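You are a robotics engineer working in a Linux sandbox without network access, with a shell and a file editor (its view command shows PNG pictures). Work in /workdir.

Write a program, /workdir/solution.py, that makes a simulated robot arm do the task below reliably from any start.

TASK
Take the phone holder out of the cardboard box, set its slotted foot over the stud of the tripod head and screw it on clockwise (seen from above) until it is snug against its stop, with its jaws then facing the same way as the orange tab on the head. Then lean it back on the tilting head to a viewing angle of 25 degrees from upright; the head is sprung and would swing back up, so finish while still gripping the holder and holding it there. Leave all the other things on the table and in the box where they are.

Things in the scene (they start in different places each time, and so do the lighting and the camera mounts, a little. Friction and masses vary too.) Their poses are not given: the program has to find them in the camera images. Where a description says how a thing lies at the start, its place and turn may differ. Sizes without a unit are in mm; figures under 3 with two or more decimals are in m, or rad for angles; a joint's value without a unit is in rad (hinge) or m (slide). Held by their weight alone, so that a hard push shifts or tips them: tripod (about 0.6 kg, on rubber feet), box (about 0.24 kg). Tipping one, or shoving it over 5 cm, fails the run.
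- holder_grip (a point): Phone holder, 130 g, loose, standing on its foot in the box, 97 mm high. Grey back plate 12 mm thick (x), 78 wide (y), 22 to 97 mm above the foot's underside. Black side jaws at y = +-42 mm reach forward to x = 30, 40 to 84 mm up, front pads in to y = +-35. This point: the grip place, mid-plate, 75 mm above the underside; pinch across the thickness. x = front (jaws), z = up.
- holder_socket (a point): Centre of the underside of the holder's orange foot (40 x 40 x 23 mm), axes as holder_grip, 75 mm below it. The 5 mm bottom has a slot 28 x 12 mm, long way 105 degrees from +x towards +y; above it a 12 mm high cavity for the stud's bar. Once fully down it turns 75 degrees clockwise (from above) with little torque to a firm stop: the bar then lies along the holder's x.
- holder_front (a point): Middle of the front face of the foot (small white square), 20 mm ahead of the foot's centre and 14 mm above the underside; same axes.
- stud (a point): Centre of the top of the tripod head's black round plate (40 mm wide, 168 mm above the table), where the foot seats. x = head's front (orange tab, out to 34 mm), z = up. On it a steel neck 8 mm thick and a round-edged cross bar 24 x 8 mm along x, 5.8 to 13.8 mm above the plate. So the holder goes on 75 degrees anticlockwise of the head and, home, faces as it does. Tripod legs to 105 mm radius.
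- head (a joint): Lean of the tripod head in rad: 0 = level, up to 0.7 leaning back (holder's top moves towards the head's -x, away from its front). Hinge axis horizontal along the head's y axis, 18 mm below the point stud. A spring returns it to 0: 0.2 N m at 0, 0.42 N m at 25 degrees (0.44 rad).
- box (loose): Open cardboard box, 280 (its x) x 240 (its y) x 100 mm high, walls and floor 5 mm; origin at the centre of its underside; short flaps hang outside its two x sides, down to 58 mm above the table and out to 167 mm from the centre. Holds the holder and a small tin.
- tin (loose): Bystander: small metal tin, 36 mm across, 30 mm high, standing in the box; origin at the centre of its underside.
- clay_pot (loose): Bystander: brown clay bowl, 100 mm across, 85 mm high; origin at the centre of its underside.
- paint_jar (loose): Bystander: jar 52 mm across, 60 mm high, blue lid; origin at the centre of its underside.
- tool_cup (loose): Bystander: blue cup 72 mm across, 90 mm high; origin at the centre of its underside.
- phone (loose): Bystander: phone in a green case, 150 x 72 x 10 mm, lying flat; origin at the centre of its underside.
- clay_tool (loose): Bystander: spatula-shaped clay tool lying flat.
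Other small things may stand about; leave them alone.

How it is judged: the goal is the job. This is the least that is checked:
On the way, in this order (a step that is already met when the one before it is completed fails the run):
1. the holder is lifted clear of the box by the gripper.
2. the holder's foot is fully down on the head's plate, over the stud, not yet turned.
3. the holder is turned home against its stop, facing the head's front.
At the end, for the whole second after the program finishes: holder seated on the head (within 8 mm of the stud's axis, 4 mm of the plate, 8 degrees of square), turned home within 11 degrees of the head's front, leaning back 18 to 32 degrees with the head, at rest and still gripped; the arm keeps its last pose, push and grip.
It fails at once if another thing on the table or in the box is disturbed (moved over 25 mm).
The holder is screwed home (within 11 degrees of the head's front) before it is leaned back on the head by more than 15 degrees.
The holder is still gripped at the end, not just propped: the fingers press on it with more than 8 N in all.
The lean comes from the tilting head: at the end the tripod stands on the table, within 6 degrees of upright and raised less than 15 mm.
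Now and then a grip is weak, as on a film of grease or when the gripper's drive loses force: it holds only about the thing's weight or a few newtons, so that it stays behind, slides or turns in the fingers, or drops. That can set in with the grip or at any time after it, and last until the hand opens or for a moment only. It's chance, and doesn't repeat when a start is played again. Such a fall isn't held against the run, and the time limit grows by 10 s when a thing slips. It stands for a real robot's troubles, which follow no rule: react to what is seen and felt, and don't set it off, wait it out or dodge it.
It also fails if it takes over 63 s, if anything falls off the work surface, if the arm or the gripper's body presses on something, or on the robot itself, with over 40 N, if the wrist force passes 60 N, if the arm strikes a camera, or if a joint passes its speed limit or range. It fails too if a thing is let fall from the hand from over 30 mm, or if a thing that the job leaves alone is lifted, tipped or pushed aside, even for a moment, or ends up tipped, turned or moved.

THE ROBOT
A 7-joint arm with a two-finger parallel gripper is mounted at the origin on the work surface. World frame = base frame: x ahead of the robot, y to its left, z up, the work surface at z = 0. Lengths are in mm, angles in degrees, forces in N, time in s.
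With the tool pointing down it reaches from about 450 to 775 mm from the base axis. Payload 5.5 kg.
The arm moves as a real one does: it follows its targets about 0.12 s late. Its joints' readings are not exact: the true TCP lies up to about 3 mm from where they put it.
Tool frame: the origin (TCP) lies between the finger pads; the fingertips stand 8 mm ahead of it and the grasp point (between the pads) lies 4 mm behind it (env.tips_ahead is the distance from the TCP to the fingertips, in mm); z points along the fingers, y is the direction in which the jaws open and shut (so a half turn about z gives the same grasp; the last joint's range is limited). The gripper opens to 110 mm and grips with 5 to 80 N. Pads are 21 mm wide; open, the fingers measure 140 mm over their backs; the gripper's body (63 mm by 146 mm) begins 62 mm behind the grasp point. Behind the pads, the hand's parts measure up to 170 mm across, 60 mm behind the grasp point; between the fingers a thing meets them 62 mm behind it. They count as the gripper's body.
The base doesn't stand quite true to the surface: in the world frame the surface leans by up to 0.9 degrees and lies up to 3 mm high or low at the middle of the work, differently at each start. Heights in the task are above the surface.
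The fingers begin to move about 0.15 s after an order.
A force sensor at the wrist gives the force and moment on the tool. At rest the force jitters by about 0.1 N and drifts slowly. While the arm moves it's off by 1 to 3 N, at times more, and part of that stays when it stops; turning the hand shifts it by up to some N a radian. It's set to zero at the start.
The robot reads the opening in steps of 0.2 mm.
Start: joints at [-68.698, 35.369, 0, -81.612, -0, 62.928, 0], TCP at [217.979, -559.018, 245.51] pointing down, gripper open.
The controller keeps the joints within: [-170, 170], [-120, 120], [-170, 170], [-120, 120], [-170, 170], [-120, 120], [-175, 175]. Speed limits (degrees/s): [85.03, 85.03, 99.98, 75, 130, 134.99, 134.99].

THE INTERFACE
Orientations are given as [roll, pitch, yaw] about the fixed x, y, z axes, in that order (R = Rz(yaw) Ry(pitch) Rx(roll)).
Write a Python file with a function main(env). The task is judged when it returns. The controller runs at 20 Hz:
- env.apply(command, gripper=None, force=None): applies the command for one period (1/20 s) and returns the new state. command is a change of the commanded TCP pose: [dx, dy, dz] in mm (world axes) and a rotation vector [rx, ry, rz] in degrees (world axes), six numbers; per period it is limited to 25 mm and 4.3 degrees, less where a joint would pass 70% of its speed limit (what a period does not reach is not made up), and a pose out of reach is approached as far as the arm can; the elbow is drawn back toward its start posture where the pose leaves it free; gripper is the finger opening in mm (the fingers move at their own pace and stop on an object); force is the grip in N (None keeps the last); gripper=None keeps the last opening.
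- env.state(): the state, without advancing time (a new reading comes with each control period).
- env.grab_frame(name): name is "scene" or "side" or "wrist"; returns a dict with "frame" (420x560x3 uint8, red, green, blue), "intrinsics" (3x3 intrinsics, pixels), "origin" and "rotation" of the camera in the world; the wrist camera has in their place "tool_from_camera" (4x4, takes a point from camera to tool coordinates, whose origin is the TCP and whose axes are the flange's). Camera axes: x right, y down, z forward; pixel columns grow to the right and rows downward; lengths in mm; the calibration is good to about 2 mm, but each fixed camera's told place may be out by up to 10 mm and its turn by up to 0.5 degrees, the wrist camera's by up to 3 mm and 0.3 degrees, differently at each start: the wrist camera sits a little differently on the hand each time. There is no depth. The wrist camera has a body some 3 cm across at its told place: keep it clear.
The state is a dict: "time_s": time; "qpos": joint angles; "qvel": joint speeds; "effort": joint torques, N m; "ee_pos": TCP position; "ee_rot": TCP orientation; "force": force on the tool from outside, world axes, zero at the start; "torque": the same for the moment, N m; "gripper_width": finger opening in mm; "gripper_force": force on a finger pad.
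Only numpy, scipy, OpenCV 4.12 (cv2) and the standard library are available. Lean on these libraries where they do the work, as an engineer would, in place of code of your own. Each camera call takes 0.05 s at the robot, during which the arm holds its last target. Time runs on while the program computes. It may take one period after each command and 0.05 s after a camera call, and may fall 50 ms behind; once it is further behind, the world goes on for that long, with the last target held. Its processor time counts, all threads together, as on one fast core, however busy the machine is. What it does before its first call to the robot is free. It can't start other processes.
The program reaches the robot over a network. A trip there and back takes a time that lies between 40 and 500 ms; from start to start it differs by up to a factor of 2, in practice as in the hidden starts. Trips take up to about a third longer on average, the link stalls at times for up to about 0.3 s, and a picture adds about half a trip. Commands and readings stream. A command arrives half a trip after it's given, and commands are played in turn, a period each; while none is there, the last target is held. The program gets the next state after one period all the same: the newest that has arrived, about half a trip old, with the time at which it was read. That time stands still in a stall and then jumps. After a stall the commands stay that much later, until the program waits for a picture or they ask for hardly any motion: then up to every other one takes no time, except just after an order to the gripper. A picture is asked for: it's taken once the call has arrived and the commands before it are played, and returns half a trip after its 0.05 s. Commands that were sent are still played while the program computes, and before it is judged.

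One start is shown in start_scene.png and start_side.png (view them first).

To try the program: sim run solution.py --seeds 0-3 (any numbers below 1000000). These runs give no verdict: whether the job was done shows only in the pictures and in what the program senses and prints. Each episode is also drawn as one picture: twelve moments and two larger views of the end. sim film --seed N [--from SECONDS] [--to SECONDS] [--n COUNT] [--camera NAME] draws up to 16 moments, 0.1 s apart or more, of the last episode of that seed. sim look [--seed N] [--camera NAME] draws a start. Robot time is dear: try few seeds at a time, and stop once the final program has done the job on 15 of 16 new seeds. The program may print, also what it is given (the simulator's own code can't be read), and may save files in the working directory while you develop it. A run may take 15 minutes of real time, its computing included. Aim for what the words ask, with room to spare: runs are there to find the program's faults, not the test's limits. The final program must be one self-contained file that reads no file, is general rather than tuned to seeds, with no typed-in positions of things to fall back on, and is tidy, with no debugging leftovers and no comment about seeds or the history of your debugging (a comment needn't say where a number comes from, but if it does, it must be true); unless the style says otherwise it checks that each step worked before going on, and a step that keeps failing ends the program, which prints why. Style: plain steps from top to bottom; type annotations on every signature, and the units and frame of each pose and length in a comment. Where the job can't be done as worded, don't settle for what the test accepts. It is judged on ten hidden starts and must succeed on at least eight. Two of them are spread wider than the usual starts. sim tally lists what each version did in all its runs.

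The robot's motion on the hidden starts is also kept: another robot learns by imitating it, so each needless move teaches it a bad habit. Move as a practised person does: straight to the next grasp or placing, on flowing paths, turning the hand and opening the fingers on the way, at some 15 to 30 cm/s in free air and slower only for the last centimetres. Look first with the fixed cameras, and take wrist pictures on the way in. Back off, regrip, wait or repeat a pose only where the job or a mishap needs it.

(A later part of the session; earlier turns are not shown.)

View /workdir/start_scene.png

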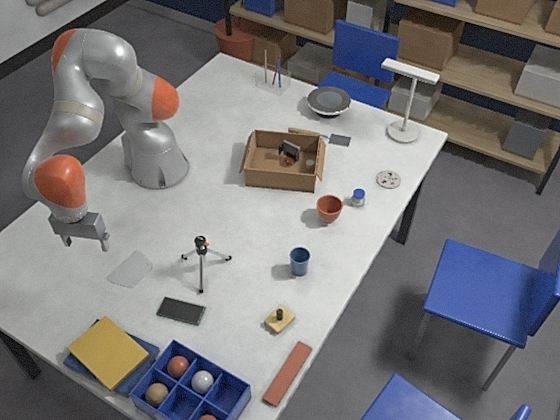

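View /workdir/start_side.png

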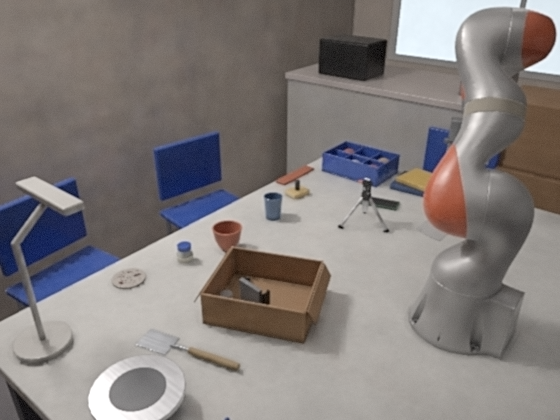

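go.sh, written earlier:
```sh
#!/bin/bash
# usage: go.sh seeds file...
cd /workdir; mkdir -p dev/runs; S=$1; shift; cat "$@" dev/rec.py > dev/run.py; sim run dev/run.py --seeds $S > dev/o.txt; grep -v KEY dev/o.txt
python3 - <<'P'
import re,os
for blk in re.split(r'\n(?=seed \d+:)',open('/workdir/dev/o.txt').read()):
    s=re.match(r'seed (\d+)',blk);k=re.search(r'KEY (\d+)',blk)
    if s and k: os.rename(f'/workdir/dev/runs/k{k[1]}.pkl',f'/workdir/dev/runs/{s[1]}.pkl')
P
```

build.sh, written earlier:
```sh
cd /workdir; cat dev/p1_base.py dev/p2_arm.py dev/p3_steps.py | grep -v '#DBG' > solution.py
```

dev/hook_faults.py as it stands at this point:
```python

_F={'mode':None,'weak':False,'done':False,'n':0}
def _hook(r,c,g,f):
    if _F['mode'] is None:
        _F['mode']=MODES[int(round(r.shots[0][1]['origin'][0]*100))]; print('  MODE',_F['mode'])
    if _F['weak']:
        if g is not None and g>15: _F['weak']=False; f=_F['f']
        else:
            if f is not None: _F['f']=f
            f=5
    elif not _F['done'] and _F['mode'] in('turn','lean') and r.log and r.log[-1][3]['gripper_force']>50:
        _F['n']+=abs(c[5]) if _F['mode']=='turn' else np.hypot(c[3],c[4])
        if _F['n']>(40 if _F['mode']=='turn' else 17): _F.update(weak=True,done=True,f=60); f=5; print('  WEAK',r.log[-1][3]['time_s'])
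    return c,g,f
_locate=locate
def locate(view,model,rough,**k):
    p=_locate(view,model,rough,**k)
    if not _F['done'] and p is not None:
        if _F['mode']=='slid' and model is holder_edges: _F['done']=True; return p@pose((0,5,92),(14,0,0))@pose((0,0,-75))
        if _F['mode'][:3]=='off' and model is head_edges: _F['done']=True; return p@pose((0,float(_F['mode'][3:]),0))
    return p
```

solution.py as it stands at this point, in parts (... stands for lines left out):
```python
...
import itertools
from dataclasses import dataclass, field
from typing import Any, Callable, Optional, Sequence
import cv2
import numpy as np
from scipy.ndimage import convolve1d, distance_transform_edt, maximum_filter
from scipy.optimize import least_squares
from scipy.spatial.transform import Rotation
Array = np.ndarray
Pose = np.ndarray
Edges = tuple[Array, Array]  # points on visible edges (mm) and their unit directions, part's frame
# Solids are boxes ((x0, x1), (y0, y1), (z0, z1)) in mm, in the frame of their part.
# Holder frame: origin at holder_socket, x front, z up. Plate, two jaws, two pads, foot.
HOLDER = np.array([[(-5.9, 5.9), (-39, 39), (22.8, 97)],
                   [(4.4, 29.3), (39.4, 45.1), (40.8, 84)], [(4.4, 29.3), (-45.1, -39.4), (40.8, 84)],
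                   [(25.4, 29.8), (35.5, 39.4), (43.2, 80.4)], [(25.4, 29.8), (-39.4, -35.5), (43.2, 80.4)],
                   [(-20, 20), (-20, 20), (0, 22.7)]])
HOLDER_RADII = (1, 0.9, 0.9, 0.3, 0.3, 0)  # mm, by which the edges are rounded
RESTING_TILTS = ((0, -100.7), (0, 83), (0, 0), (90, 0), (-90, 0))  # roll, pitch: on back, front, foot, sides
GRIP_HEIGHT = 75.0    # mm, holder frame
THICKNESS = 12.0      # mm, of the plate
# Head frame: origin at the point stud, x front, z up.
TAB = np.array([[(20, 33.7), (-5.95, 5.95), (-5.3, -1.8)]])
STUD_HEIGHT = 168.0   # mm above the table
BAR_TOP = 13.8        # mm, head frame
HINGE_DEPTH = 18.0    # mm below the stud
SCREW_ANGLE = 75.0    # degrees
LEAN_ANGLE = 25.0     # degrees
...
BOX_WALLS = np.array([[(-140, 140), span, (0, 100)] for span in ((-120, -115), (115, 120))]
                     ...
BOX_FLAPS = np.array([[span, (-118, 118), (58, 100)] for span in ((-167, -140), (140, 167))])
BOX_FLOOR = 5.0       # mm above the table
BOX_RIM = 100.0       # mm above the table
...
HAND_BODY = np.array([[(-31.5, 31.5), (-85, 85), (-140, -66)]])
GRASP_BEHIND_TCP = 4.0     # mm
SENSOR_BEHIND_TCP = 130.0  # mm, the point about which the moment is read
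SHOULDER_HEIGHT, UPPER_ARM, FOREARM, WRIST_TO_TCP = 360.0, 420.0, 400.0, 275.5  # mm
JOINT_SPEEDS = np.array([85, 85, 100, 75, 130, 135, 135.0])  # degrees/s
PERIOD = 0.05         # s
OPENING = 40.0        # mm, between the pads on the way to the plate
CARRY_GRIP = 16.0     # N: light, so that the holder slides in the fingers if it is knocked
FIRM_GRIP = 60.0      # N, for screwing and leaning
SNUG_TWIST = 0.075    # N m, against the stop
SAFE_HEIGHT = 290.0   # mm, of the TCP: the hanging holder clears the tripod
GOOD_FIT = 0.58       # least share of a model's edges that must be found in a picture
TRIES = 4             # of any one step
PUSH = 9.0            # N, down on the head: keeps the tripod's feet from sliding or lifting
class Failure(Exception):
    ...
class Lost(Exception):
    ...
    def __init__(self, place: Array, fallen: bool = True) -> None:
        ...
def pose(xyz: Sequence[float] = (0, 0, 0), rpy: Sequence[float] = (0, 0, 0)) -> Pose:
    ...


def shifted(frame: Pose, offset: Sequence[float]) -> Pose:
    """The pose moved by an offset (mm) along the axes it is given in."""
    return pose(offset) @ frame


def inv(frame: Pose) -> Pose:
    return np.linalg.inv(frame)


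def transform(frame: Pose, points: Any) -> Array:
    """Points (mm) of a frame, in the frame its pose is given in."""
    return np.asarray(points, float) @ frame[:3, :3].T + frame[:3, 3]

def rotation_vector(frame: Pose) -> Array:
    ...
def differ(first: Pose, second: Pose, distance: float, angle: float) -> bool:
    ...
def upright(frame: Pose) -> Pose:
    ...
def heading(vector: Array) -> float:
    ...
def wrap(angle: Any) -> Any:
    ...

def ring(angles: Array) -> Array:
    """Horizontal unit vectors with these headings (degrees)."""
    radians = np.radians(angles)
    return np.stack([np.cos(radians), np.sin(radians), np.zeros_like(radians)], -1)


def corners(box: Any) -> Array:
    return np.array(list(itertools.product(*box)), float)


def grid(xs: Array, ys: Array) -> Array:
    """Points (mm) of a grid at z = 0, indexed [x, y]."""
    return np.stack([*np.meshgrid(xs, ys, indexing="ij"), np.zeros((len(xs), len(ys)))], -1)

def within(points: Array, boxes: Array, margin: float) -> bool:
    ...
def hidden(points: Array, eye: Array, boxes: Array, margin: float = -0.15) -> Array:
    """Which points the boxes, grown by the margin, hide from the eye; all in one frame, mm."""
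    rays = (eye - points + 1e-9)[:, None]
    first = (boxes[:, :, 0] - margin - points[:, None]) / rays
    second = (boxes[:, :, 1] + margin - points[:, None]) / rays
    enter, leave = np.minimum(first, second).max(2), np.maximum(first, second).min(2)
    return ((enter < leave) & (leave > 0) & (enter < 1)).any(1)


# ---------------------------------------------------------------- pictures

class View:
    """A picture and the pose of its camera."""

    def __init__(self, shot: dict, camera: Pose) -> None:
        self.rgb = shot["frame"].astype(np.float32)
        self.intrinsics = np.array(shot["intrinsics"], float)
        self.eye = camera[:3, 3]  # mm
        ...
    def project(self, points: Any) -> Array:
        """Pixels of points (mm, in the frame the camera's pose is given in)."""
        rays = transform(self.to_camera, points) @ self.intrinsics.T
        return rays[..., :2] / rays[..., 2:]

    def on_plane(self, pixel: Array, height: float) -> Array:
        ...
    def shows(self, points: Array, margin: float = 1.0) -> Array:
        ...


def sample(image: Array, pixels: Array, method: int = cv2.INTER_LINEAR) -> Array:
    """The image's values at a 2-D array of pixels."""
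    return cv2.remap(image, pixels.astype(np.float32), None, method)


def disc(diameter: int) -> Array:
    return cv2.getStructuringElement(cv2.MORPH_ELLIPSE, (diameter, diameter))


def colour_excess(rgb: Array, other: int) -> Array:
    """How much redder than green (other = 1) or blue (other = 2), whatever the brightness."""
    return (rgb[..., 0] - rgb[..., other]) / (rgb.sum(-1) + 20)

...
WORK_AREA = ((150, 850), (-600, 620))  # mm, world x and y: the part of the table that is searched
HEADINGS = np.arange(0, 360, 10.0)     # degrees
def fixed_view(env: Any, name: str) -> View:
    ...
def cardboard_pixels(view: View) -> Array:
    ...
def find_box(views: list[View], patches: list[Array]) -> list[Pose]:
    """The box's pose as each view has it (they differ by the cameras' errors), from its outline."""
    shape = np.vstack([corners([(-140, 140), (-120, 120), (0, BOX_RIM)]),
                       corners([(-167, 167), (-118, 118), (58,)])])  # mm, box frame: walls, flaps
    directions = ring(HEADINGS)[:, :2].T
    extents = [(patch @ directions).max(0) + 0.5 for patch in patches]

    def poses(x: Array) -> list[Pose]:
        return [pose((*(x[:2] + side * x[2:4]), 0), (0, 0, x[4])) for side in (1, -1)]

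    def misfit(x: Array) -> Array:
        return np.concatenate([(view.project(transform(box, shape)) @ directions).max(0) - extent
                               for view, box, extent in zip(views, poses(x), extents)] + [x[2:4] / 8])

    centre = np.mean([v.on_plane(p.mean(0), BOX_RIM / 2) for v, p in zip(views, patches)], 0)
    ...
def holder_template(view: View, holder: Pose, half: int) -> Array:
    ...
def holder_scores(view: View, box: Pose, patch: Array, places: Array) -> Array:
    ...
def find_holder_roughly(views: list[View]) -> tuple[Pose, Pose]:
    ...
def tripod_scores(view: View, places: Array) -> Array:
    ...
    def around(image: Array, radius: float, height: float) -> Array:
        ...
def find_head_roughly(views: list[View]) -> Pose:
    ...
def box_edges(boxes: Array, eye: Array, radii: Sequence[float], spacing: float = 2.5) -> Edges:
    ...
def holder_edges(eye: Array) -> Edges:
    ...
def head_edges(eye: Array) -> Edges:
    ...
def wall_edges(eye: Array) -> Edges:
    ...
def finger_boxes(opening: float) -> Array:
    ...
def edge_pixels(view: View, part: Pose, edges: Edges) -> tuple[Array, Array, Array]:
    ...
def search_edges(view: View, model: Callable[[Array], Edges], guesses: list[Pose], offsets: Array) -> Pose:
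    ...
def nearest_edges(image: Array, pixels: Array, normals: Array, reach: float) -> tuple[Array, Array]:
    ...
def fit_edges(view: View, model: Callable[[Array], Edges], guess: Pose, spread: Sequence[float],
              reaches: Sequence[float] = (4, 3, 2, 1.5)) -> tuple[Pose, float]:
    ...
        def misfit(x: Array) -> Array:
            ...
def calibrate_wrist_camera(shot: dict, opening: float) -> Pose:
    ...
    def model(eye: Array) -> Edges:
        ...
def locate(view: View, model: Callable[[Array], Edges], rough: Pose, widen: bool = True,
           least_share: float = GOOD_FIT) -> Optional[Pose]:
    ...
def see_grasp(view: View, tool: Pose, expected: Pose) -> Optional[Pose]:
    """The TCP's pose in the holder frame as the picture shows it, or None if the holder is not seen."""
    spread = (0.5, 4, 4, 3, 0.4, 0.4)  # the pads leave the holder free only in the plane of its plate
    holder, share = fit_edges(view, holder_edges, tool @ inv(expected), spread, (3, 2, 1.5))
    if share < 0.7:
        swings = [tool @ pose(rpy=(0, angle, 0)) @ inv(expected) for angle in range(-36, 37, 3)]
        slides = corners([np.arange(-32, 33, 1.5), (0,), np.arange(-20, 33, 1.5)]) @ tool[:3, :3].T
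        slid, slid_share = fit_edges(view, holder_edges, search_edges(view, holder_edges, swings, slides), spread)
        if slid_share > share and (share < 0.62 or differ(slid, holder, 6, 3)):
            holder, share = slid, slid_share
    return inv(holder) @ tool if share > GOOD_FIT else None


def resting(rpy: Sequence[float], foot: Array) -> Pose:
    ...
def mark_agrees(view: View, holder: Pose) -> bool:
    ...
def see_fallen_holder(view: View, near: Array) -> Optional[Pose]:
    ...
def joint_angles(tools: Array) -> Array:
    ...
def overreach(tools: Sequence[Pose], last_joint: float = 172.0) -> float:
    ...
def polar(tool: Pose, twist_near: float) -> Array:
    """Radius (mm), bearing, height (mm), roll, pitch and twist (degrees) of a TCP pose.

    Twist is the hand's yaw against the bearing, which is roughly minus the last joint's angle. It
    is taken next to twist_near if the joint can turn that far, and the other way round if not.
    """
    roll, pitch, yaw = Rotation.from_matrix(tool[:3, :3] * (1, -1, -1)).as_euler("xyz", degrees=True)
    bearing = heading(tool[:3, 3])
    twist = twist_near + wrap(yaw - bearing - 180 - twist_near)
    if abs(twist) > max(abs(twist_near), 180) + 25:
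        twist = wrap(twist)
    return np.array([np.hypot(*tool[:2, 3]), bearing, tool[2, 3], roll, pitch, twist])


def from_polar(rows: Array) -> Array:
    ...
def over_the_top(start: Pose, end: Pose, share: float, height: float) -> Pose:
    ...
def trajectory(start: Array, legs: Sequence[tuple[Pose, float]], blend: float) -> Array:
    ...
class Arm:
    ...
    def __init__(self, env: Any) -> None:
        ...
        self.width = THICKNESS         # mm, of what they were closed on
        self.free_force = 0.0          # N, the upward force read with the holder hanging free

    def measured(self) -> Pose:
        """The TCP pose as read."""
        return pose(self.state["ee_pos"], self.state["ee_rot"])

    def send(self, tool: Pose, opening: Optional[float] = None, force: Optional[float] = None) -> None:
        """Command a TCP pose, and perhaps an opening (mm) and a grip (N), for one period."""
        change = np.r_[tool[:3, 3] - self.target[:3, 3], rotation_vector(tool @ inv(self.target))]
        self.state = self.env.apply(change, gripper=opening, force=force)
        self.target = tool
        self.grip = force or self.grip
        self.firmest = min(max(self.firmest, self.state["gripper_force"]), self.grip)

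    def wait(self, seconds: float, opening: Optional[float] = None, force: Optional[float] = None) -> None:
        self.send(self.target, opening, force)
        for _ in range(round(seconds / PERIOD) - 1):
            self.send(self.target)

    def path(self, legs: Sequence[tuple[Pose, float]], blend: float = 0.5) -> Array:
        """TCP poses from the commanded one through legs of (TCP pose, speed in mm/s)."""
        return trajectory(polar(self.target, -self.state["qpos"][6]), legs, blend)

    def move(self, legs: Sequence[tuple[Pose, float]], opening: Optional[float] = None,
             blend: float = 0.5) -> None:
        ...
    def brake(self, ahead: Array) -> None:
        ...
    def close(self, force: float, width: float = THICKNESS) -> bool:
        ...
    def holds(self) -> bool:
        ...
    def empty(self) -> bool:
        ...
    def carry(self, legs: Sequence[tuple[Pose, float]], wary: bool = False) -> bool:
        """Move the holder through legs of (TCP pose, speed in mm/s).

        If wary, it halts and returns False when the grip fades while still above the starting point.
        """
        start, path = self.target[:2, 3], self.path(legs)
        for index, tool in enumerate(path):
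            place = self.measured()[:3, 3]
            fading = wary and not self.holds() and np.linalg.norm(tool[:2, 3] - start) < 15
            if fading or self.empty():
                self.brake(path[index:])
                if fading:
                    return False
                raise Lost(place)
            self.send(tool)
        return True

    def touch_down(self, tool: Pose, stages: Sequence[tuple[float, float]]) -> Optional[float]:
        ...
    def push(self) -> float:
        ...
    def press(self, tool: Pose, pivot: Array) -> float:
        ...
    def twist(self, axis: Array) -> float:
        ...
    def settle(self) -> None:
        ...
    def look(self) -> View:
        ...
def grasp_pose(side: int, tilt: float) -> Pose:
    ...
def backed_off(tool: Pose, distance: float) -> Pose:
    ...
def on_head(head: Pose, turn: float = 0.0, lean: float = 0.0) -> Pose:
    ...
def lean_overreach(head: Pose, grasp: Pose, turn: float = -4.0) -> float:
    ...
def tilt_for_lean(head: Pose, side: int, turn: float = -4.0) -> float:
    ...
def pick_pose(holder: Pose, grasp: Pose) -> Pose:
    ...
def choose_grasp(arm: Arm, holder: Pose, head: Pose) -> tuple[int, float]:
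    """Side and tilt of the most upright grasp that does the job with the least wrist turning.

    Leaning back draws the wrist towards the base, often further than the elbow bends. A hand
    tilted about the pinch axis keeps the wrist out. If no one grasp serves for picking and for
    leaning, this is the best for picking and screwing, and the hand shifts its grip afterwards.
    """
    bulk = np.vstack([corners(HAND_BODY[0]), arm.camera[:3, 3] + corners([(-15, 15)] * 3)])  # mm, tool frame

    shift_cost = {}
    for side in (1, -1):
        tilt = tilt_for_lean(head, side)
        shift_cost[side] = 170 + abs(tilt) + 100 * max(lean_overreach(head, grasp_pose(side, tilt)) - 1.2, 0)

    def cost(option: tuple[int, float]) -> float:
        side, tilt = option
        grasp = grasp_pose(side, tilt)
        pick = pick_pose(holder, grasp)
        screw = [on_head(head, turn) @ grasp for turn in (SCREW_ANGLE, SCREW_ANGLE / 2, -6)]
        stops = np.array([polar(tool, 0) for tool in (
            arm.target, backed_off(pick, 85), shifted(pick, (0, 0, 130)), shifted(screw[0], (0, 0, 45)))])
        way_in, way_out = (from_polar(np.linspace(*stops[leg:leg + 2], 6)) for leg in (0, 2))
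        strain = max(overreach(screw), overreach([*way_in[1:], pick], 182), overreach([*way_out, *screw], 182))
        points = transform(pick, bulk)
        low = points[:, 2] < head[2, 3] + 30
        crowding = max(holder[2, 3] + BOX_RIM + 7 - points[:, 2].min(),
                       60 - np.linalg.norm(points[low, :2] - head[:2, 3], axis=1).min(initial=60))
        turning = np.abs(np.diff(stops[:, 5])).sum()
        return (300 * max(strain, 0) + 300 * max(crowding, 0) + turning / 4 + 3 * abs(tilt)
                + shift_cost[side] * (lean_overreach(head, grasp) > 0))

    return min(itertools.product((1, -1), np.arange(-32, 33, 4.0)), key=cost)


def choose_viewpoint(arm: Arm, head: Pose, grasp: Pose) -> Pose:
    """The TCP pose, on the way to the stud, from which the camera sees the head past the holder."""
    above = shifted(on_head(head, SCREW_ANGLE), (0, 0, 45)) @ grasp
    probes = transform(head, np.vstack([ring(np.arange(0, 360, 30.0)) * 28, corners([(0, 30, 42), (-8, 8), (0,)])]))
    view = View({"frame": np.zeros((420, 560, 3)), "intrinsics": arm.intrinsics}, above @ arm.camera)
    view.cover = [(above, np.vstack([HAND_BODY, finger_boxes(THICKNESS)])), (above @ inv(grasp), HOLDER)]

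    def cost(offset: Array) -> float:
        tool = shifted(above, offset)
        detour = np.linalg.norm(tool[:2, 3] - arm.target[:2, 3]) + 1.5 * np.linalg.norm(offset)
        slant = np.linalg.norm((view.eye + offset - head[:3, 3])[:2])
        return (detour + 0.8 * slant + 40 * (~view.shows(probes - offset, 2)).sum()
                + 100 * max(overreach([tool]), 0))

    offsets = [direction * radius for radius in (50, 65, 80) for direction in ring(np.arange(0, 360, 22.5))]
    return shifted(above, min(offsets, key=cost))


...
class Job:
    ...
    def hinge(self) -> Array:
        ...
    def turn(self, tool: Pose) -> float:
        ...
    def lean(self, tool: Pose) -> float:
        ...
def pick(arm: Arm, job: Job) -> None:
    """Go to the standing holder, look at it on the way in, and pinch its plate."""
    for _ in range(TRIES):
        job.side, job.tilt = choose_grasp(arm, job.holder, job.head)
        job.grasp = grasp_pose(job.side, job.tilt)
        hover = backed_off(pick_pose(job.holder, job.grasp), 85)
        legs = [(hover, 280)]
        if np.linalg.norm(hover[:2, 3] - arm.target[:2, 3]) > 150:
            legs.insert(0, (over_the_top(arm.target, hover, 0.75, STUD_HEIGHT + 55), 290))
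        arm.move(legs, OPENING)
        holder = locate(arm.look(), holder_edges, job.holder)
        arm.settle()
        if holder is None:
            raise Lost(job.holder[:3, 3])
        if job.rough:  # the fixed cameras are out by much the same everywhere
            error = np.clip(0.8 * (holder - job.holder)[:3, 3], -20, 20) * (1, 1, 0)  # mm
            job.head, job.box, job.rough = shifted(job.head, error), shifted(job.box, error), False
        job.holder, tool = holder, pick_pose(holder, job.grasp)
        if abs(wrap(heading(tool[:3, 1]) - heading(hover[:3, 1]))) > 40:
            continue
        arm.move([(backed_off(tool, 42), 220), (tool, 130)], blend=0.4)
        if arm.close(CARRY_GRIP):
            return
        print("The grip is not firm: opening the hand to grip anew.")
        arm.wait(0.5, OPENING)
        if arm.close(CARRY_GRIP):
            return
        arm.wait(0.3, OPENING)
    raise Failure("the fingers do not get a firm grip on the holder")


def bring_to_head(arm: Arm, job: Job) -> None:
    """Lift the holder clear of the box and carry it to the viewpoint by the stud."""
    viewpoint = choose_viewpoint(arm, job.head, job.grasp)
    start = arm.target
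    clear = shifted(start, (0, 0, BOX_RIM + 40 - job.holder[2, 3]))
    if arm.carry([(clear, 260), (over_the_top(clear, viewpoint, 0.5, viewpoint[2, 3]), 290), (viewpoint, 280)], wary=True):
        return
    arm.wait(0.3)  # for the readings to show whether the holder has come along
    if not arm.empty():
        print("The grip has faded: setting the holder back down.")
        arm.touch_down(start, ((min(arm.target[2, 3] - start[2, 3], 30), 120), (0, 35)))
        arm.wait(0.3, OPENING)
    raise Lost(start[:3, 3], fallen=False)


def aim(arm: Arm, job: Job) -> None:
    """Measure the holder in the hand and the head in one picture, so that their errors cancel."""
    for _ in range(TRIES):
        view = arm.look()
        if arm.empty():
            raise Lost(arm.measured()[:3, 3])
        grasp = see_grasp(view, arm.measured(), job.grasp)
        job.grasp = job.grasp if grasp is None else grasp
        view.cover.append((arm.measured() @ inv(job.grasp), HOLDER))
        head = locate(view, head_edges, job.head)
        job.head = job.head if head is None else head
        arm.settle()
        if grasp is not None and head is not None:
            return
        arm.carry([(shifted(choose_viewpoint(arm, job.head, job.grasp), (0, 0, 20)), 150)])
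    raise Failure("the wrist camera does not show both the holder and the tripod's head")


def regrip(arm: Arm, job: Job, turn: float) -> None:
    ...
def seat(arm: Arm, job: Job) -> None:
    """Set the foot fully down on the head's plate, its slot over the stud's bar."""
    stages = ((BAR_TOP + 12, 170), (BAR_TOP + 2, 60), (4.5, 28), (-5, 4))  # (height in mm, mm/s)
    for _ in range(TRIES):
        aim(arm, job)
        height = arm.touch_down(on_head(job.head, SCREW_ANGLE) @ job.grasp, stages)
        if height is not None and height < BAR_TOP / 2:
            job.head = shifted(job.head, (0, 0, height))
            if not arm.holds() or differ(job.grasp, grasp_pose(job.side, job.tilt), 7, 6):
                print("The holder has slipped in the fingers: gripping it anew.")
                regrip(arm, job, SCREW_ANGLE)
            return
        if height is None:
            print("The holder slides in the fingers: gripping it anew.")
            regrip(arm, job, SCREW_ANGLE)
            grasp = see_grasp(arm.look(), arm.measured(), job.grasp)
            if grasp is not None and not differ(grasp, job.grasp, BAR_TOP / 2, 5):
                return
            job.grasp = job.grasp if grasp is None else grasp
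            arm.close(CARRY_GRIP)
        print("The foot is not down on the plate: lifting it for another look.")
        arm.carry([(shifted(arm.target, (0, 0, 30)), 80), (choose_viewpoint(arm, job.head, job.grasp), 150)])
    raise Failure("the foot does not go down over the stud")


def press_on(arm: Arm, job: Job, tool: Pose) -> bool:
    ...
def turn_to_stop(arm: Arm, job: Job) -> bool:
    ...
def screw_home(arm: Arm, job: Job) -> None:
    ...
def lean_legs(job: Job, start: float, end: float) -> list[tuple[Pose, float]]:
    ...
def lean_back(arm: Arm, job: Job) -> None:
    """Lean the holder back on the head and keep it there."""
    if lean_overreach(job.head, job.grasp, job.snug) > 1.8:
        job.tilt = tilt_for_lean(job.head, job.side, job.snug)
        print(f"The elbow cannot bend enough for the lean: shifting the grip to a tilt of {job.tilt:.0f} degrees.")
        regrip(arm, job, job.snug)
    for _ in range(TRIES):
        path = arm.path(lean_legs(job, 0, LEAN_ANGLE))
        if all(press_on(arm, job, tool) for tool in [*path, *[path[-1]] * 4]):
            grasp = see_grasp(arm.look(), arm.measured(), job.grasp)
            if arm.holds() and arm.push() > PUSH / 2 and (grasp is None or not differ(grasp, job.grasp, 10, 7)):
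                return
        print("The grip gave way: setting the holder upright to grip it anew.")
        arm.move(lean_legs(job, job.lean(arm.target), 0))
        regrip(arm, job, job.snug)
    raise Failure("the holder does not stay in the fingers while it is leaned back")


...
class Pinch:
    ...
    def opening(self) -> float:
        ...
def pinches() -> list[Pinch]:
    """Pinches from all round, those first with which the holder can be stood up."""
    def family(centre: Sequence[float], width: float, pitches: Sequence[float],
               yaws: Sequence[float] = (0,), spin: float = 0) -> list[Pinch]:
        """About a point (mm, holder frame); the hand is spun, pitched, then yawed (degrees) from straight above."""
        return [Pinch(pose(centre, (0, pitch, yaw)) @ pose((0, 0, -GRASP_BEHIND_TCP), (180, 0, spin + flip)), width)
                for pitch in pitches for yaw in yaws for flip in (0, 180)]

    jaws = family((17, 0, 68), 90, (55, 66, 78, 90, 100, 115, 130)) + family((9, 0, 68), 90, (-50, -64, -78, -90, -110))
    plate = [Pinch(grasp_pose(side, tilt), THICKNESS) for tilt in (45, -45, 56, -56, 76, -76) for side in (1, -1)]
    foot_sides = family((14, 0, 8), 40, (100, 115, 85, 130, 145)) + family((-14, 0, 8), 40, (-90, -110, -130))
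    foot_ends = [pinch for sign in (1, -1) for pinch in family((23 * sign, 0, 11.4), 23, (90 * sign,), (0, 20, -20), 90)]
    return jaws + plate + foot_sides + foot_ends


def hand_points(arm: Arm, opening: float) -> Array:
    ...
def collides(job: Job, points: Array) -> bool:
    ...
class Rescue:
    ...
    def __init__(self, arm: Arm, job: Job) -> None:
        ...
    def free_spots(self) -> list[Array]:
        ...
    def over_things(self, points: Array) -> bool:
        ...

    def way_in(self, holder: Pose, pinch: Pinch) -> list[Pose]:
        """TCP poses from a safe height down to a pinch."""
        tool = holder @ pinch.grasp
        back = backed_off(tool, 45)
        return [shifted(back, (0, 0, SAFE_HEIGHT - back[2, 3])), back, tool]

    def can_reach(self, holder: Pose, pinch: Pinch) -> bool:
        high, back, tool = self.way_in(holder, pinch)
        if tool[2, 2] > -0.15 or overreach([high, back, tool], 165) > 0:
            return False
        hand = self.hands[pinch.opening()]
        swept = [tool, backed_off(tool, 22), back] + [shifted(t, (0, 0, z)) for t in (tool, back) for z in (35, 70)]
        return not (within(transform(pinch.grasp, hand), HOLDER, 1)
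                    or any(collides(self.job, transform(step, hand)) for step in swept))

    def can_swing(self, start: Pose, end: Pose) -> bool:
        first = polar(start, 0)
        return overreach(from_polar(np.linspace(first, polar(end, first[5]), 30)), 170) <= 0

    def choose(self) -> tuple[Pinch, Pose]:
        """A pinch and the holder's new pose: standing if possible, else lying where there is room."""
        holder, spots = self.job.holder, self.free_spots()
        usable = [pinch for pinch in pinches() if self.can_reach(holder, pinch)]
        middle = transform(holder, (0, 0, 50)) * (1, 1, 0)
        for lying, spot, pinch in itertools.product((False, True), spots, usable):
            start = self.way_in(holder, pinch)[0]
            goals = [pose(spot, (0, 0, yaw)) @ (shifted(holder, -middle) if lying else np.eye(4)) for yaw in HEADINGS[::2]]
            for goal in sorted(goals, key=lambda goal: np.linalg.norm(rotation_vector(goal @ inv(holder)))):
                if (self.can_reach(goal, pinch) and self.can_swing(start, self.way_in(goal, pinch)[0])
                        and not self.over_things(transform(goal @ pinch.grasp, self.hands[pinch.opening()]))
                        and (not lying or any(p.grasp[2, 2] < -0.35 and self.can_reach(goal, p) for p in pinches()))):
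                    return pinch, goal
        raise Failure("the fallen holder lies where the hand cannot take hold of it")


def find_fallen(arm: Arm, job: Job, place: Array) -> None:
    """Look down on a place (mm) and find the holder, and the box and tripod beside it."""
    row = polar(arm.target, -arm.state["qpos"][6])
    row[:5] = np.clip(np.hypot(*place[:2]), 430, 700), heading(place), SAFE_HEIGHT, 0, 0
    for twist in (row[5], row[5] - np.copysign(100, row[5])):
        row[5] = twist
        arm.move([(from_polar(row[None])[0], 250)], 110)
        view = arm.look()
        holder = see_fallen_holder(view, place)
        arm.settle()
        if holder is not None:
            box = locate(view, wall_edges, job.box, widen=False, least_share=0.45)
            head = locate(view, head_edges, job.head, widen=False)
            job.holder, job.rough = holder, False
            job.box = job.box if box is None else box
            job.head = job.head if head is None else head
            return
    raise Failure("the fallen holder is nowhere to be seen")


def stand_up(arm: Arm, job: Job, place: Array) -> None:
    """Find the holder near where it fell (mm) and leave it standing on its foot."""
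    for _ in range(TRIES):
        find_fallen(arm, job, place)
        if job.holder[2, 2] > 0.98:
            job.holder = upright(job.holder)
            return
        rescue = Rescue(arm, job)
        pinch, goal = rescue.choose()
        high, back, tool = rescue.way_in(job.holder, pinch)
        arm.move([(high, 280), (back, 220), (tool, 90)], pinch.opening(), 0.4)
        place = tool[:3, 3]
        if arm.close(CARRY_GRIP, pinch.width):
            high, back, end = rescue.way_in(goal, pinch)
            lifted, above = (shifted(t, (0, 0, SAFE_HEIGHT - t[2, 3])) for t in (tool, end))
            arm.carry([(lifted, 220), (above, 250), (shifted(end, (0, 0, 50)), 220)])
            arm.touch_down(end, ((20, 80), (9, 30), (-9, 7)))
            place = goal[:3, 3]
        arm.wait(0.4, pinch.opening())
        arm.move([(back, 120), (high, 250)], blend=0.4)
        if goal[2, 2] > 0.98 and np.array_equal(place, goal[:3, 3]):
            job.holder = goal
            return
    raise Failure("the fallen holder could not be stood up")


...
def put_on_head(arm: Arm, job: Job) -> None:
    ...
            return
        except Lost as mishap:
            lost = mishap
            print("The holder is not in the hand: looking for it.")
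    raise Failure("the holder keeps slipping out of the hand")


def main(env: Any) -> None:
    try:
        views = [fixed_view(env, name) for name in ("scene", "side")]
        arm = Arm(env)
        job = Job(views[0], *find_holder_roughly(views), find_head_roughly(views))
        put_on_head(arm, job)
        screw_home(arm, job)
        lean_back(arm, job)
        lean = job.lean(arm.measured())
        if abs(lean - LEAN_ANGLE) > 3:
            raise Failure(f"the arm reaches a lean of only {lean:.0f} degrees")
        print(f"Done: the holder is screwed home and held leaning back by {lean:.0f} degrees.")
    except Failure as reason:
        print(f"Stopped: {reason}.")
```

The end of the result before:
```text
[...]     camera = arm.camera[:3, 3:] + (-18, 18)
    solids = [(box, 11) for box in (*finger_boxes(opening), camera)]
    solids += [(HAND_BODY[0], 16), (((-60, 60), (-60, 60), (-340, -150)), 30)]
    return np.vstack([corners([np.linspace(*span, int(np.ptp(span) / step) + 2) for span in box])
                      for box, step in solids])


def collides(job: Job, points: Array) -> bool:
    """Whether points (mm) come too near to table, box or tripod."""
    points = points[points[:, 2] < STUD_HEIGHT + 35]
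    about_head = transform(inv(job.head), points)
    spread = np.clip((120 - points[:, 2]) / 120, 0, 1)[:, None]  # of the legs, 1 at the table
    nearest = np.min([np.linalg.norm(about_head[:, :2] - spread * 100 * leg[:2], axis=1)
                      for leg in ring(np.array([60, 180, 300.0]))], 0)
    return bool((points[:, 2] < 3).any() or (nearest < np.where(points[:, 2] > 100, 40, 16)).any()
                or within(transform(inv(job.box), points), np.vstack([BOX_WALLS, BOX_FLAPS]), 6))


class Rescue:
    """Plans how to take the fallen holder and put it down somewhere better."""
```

```bash
cd /workdir; python3 - <<'E'
def rep(a,b):
    global s
    assert s.count(a)==1,(a,s.count(a)); s=s.replace(a,b)
s=open('dev/p1_base.py').read()
rep('def inv(frame: Pose) -> Pose:\n','def inv(frame: Pose) -> Pose:\n    """The inverse pose."""\n')
rep('def corners(box: Any) -> Array:\n','def corners(box: Any) -> Array:\n    """Every combination of the values given for each axis: for a box, its corners (mm, same frame)."""\n')
rep('def disc(diameter: int) -> Array:\n','def disc(diameter: int) -> Array:\n    """A round kernel of a diameter (pixels)."""\n')
rep('''    def poses(x: Array) -> list[Pose]:
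''','''    def poses(x: Array) -> list[Pose]:
        """From the mean place (mm), half the views' disagreement (mm) and the yaw (degrees)."""
''')
rep('''    """A picture and the pose of its camera."""''','''    """A picture and the pose of its camera; points are in the frame in which that pose is given."""''')
rep('''"""Pixels of points (mm, in the frame the camera's pose is given in)."""''','''"""Pixels of points (mm)."""''')
rep("# roll, pitch: on back, front, foot, sides","# roll, pitch on back, front, foot, sides")
rep("    spread = (0.5, 4, 4, 3, 0.4, 0.4)  # the pads leave the holder free only in the plane of its plate","    spread = (0.5, 4, 4, 3, 0.4, 0.4)  # mm, degrees: the pads leave the holder free only in its plate's plane")
rep('''"""The TCP's pose in the holder frame as the picture shows it, or None if the holder is not seen."""''','''"""The TCP's pose (holder frame) as seen, from its world pose and the expected one; None if unseen."""''')
open('dev/p1_base.py','w').write(s)

s=open('dev/p2_arm.py').read()
rep('''angle. It
    is taken next to twist_near if the joint can turn that far, and the other way round if not.''','''angle. It lies
    within +-180 degrees, as the joint must, unless it is only a small turn away from twist_near.''')
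rep("    if abs(twist) > max(abs(twist_near), 180) + 25:","    if abs(twist - twist_near) > 40:")
rep('''            place = self.measured()[:3, 3]
            fading = wary and not self.holds() and np.linalg.norm(tool[:2, 3] - start) < 15
            if fading or self.empty():
                self.brake(path[index:])
                if fading:
                    return False
                raise Lost(place)
''','''            place = self.measured()[:3, 3] if self.empty() else tool[:3, 3]  # mm
            if wary and not self.holds() and np.linalg.norm(place[:2] - start) < 15:
                self.brake(path[index:])
                return False
            if self.empty():
                self.brake(path[index:])
                raise Lost(place)
''')
rep('''force: Optional[float] = None) -> None:
        self.send(self.target, opening, force)
''','''force: Optional[float] = None) -> None:
        """Hold the pose, perhaps after ordering an opening (mm) and a grip (N)."""
        self.send(self.target, opening, force)
''')
rep('''# mm, tool frame

    shift_cost = {}''','''# mm, tool frame
    shift_cost = {}''')
rep("above = shifted(on_head(head, SCREW_ANGLE), (0, 0, 45)) @ grasp\n    probes = transform(head, np.vstack([ring(np.arange(0, 360, 30.0)) * 28, corners([(0, 30, 42), (-8, 8), (0,)])]))",
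"above = shifted(on_head(head, SCREW_ANGLE), (0, 0, 45)) @ grasp  # the foot 45 mm over the plate\n    probes = transform(head, np.vstack([ring(np.arange(0, 360, 30.0)) * 28,  # mm, round the plate and the tab\n                                        corners([(0, 30, 42), (-8, 8), (0,)])]))")
rep('''"""The TCP pose, on the way to the stud, from which the camera sees the head past the holder."""''','''"""The TCP pose, on the way to the stud, that shows the head past the holder (grasp: holder frame)."""''')
open('dev/p2_arm.py','w').write(s)

s=open('dev/p3_steps.py').read()
rep('''        if np.linalg.norm(hover[:2, 3] - arm.target[:2, 3]) > 150:
            legs.insert(0, (over_the_top(arm.target, hover, 0.75, STUD_HEIGHT + 55), 290))
''','''        if np.linalg.norm(hover[:2, 3] - arm.target[:2, 3]) > 150:  # far off: stay above the tripod
            legs.insert(0, (over_the_top(arm.target, hover, 0.75, STUD_HEIGHT + 55), 290))
        elif arm.target[2, 3] < job.holder[2, 3] + GRIP_HEIGHT + 25:  # the fingers are still about the plate
            legs.insert(0, (backed_off(arm.target, 50), 200))
''')
rep('''> 40:
            continue
''','''> 40:
            continue  # it faces quite another way than it seemed to: choose the grasp anew
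''')
rep('''        print("The grip is not firm: opening the hand to grip anew.")
        arm.wait(0.5, OPENING)
        if arm.close(CARRY_GRIP):
            return
        arm.wait(0.3, OPENING)
''','''        if arm.empty():
            raise Lost(holder[:3, 3])
        print("The grip is not firm: opening the hand to grip anew.")
        arm.wait(0.3, OPENING)
''')
rep('''    if arm.carry([(clear, 260), (over_the_top(clear, viewpoint, 0.5, viewpoint[2, 3]), 290), (viewpoint, 280)], wary=True):
''','''    halfway = over_the_top(clear, viewpoint, 0.5, viewpoint[2, 3])
    if arm.carry([(clear, 260), (halfway, 290), (viewpoint, 280)], wary=True):
''')
rep('''            grasp = see_grasp(arm.look(), arm.measured(), job.grasp)
            print('  end\'''','''            grasp = see_grasp(arm.look(), arm.measured(), job.grasp)
            arm.wait(PERIOD)  # for a fresh reading
            print('  end\'''')
rep('''    row = polar(arm.target, -arm.state["qpos"][6])
''','''    if arm.target[2, 3] < BOX_RIM + 40:
        arm.move([(shifted(arm.target, (0, 0, 120)), 250)])
    row = polar(arm.target, -arm.state["qpos"][6])
''')
rep('''    foot_ends = [pinch for sign in (1, -1) for pinch in family((23 * sign, 0, 11.4), 23, (90 * sign,), (0, 20, -20), 90)]
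''','''    foot_ends = [pinch for sign in (1, -1)
                 for pinch in family((23 * sign, 0, 11.4), 23, (90 * sign,), (0, 20, -20), 90)]
''')
rep('''            goals = [pose(spot, (0, 0, yaw)) @ (shifted(holder, -middle) if lying else np.eye(4)) for yaw in HEADINGS[::2]]
''','''            posture = shifted(holder, -middle) if lying else np.eye(4)  # about the spot
            goals = [pose(spot, (0, 0, yaw)) @ posture for yaw in HEADINGS[::2]]
''')
rep('''    def can_reach(self, holder: Pose, pinch: Pinch) -> bool:
''','''    def can_reach(self, holder: Pose, pinch: Pinch) -> bool:
        """Whether the arm can come down to a pinch, and lift from there, without touching anything."""
''')
rep('''    def can_swing(self, start: Pose, end: Pose) -> bool:
''','''    def can_swing(self, start: Pose, end: Pose) -> bool:
        """Whether the joints stay in range between two TCP poses."""
''')
rep('''        place = tool[:3, 3]
        if arm.close(CARRY_GRIP, pinch.width):
''','''        gripped = arm.close(CARRY_GRIP, pinch.width)
        if gripped:
''')
rep('''            place = goal[:3, 3]
        arm.wait(0.4''','''            job.holder = goal
        arm.wait(0.4''')
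rep('''        if goal[2, 2] > 0.98 and np.array_equal(place, goal[:3, 3]):
            job.holder = goal
            return
''','''        if job.holder[2, 2] > 0.98:
            return
        place = job.holder[:3, 3]
''')
rep('''        gripped = arm.close(CARRY_GRIP, pinch.width)
        if gripped:
''','''        if arm.close(CARRY_GRIP, pinch.width):
''')
rep('''def main(env: Any) -> None:
''','''def main(env: Any) -> None:
    """Find the parts, seat the holder on the head, screw it home, lean it back and hold it there."""
''')
rep("    box: Pose\n","    box: Pose               # the cardboard box\n")
open('dev/p3_steps.py','w').write(s)
s=open('dev/hook_faults.py').read()
s=s.replace("    elif not _F['done'] and _F['mode'] in","    elif not _F['done'] and _F['mode']=='lift' and r.log and r.log[-1][3]['gripper_force']>12 and c[2]>1: _F.update(weak=True,done=True,f=16); f=5; print('  WEAK')\n    elif not _F['done'] and _F['mode'] in")
open('dev/hook_faults.py','w').write(s)
import pickle
open('/workdir/dev/modes.py','w').write('\nMODES='+repr({int(round(pickle.load(open(f'/workdir/dev/fix/{s}.pkl','rb'))['scene']['origin'][0]*100)):'lift' for s in(9,22)})+'\n')
E
bash dev/build.sh; awk 'length>120{print FNR": "length}' solution.py
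dev/go.sh 9,22 dev/p1_base.py dev/p2_arm.py dev/p3_steps.py dev/modes.py dev/hook_faults.py | grep -v drawn; dev/go.sh 31,33,35 dev/p1_base.py dev/p2_arm.py dev/p3_steps.py dev/hook_drop.py | grep -vE "usable|locate"
```

```text
seed 9: ran (24.92 s, 1.28 s of it while the program computed)
  peaks (forces smoothed over 0.04 s; joint_speed as a share of its limit): {'wrist_N': 24.09, 'joint_speed': 0.38}
  printed:
      plan 1 8.0 0.6667
      MODE lift
      locate holder_edges 0.78 [514.57 174.08   4.79] [ -0.19   0.01 137.97] [503.23 193.85   5.  ] 140.0
      WEAK
    The grip has faded: setting the holder back down.
    The holder is not in the hand: looking for it.
      plan 1 4.0 9.2333
      locate holder_edges 0.72 [514.53 173.55   4.27] [ -0.62  -0.13 137.95] [514.57 174.08   4.79] 138.0
      grasp 0.81 [0.16 0.14 1.24] [ 0.12 -0.12 -0.37]
      locate head_edges 0.84 [ 462.76 -251.98  171.91] [-0.01 -0.18 10.62] [ 459.07 -243.32  168.  ] 10.0
      contact -0.15447452709480558 17.7 [-0.68  1.9   4.43]
      stop -5.042806208345562 -6.565714285714292 0.1888897417619546 20.8583
      grasp 0.69 [-0.37 -0.19  0.24] [-0.16  0.23  0.01]
      grasp2 0.69 [-0.37 -0.19  0.24] [-0.16  0.23  0.01]
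      end 1.6133644831737683 15.12923181210466 [ -48.01   19.65    5.34 -113.32   33.47   39.83   15.37]
    Done: the holder is screwed home and held leaning back by 25 degrees.
seed 22: ran (23.55 s, 0.98 s of it while the program computed)
  peaks (forces smoothed over 0.04 s; joint_speed as a share of its limit): {'wrist_N': 19.24, 'joint_speed': 0.45}
  printed:
      plan 1 8.0 0.5417
      MODE lift
      locate holder_edges 0.8 [443.51  80.28   4.98] [-0.45  0.23 57.3 ] [431.59  88.2    5.  ] 60.0
      WEAK
    The grip has faded: setting the holder back down.
    The holder is not in the hand: looking for it.
      plan 1 4.0 9.2667
      locate holder_edges 0.81 [443.41  80.33   5.47] [-0.29  0.31 57.2 ] [443.51  80.28   4.98] 57.0
      grasp 0.83 [0.17 0.11 0.2 ] [-0.11 -0.2  -0.11]
      locate head_edges 0.94 [ 517.43 -173.16  168.77] [ 0.08 -0.12  5.86] [ 512.04 -171.34  168.  ] 10.0
      contact 1.119727180103439 16.575 [-0.05  0.07  4.94]
      stop -5.505590383331079 -7.022857142857151 0.16416534640777058 19.875
      grasp 0.81 [-0.26 -0.18  0.27] [-0.04  0.21 -0.11]
      end 1.5871254232387173 15.04136130543208 [ -36.37   18.45    7.78 -115.37   30.3    31.27   35.24]
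    Done: the holder is screwed home and held leaning back by 25 degrees.
2 run
seed 31: ran (62.76 s, 3.11 s of it while the program computed)
  peaks (forces smoothed over 0.04 s; joint_speed as a share of its limit): {'wrist_N': 33.17, 'joint_speed': 0.61}
  printed:
      plan 1 0.0 0.7333
      DROP at 372
    The holder is not in the hand: looking for it.
      fallen [ 369.11 -302.1    28.  ] 0 -100.7 0.86 True
      rescue 90 115.0 [ 433.74 -493.55   21.87] -0.21147011905995697 10.875
      fallen [ 422.52 -492.21   28.  ] 0 -100.7 0.73 True
      fallen [ 422.52 -492.21   28.  ] 0 83 0.66 False
      rescue 90 55.00000000000001 [ 385. -490.    0.] 0.9999999999999999 26.475
      plan 1 0.0 42.3417
      grasp 0.73 [-0.31 -0.55  2.08] [ 0.57  0.06 -0.06]
      contact 3.480556516387196 55.6833 [-2.64  0.54  5.03]
      stop -5.386647591435877 -6.565714285714258 -0.08955053070269514 58.8917
      grasp 0.73 [-0.21  0.04 -0.3 ] [ 0.32 -0.4  -0.03]
      end 1.2128957592921097 12.570225220519088 [ -55.49   25.11   10.41 -105.88   23.53   33.08   32.36]
    Done: the holder is screwed home and held leaning back by 25 degrees.
seed 33: ran (29.9 s, 1.29 s of it while the program computed)
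  peaks (forces smoothed over 0.04 s; joint_speed as a share of its limit): {'wrist_N': 31.5, 'joint_speed': 0.57}
  printed:
      plan 1 0.0 0.6417
    The holder is not in the hand: looking for it.
      plan 1 0.0 8.425
      DROP at 260
    The grip has faded: setting the holder back down.
    The holder is not in the hand: looking for it.
      plan 1 0.0 12.425
      grasp 0.85 [-0.05 -0.09  2.41] [ 0.21 -0.07 -0.43]
      contact -1.1152103323277345 20.8667 [-0.72 -0.28  4.78]
      stop -5.458798350590317 -6.565714285714256 0.1621066844978145 24.0583
    The elbow cannot bend enough for the lean: shifting the grip to a tilt of 64 degrees.
      grasp 0.82 [-0.75 -0.65 -1.01] [0.07 0.13 0.03]
      end 1.169440599460529 9.833041208463673 [ -59.73   36.38   11.09 -117.94   56.02   76.08    0.43]
    Done: the holder is screwed home and held leaning back by 25 degrees.
seed 35: ran (49.86 s, 2.28 s of it while the program computed)
  peaks (forces smoothed over 0.04 s; joint_speed as a share of its limit): {'wrist_N': 29.42, 'joint_speed': 0.7}
  printed:
      plan 1 0.0 0.6417
      DROP at 261
    The holder is not in the hand: looking for it.
      fallen [ 537.34 -159.45   28.  ] 0 -100.7 0.78 True
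      rescue 40 100.0 [525.64 -83.32  22.75] -0.21377023246589594 10.2333
      fallen [533.71 -96.2   28.  ] 0 -100.7 0.85 True
      rescue 90 65.99999999999999 [ 385. -475.    0.] 1.0 22.425
      plan 1 0.0 35.225
      grasp 0.8 [ 0.29 -0.25  0.86] [-0.09 -0.25 -0.23]
      contact 4.272360975236921 43.1917 [-0.55  1.25  9.41]
      stop -3.9821256871397814 -4.965714285714295 0.10303874887299003 46.05
      grasp 0.77 [-0.4   0.18 -2.7 ] [0.04 0.23 0.01]
      end 1.6818339994460132 9.920372231880474 [ -55.26   28.14    7.59 -100.02   27.34   45.02    9.25]
    Done: the holder is screwed home and held leaning back by 25 degrees.
seed 31 drawn, picture: /workdir/pics/film_74_31.png
seed 33 drawn, picture: /workdir/pics/film_74_33.png
seed 35 drawn, picture: /workdir/pics/film_74_35.png
3 run
```

View /workdir/pics/film_74_33.png

View /workdir/pics/film_74_31.png

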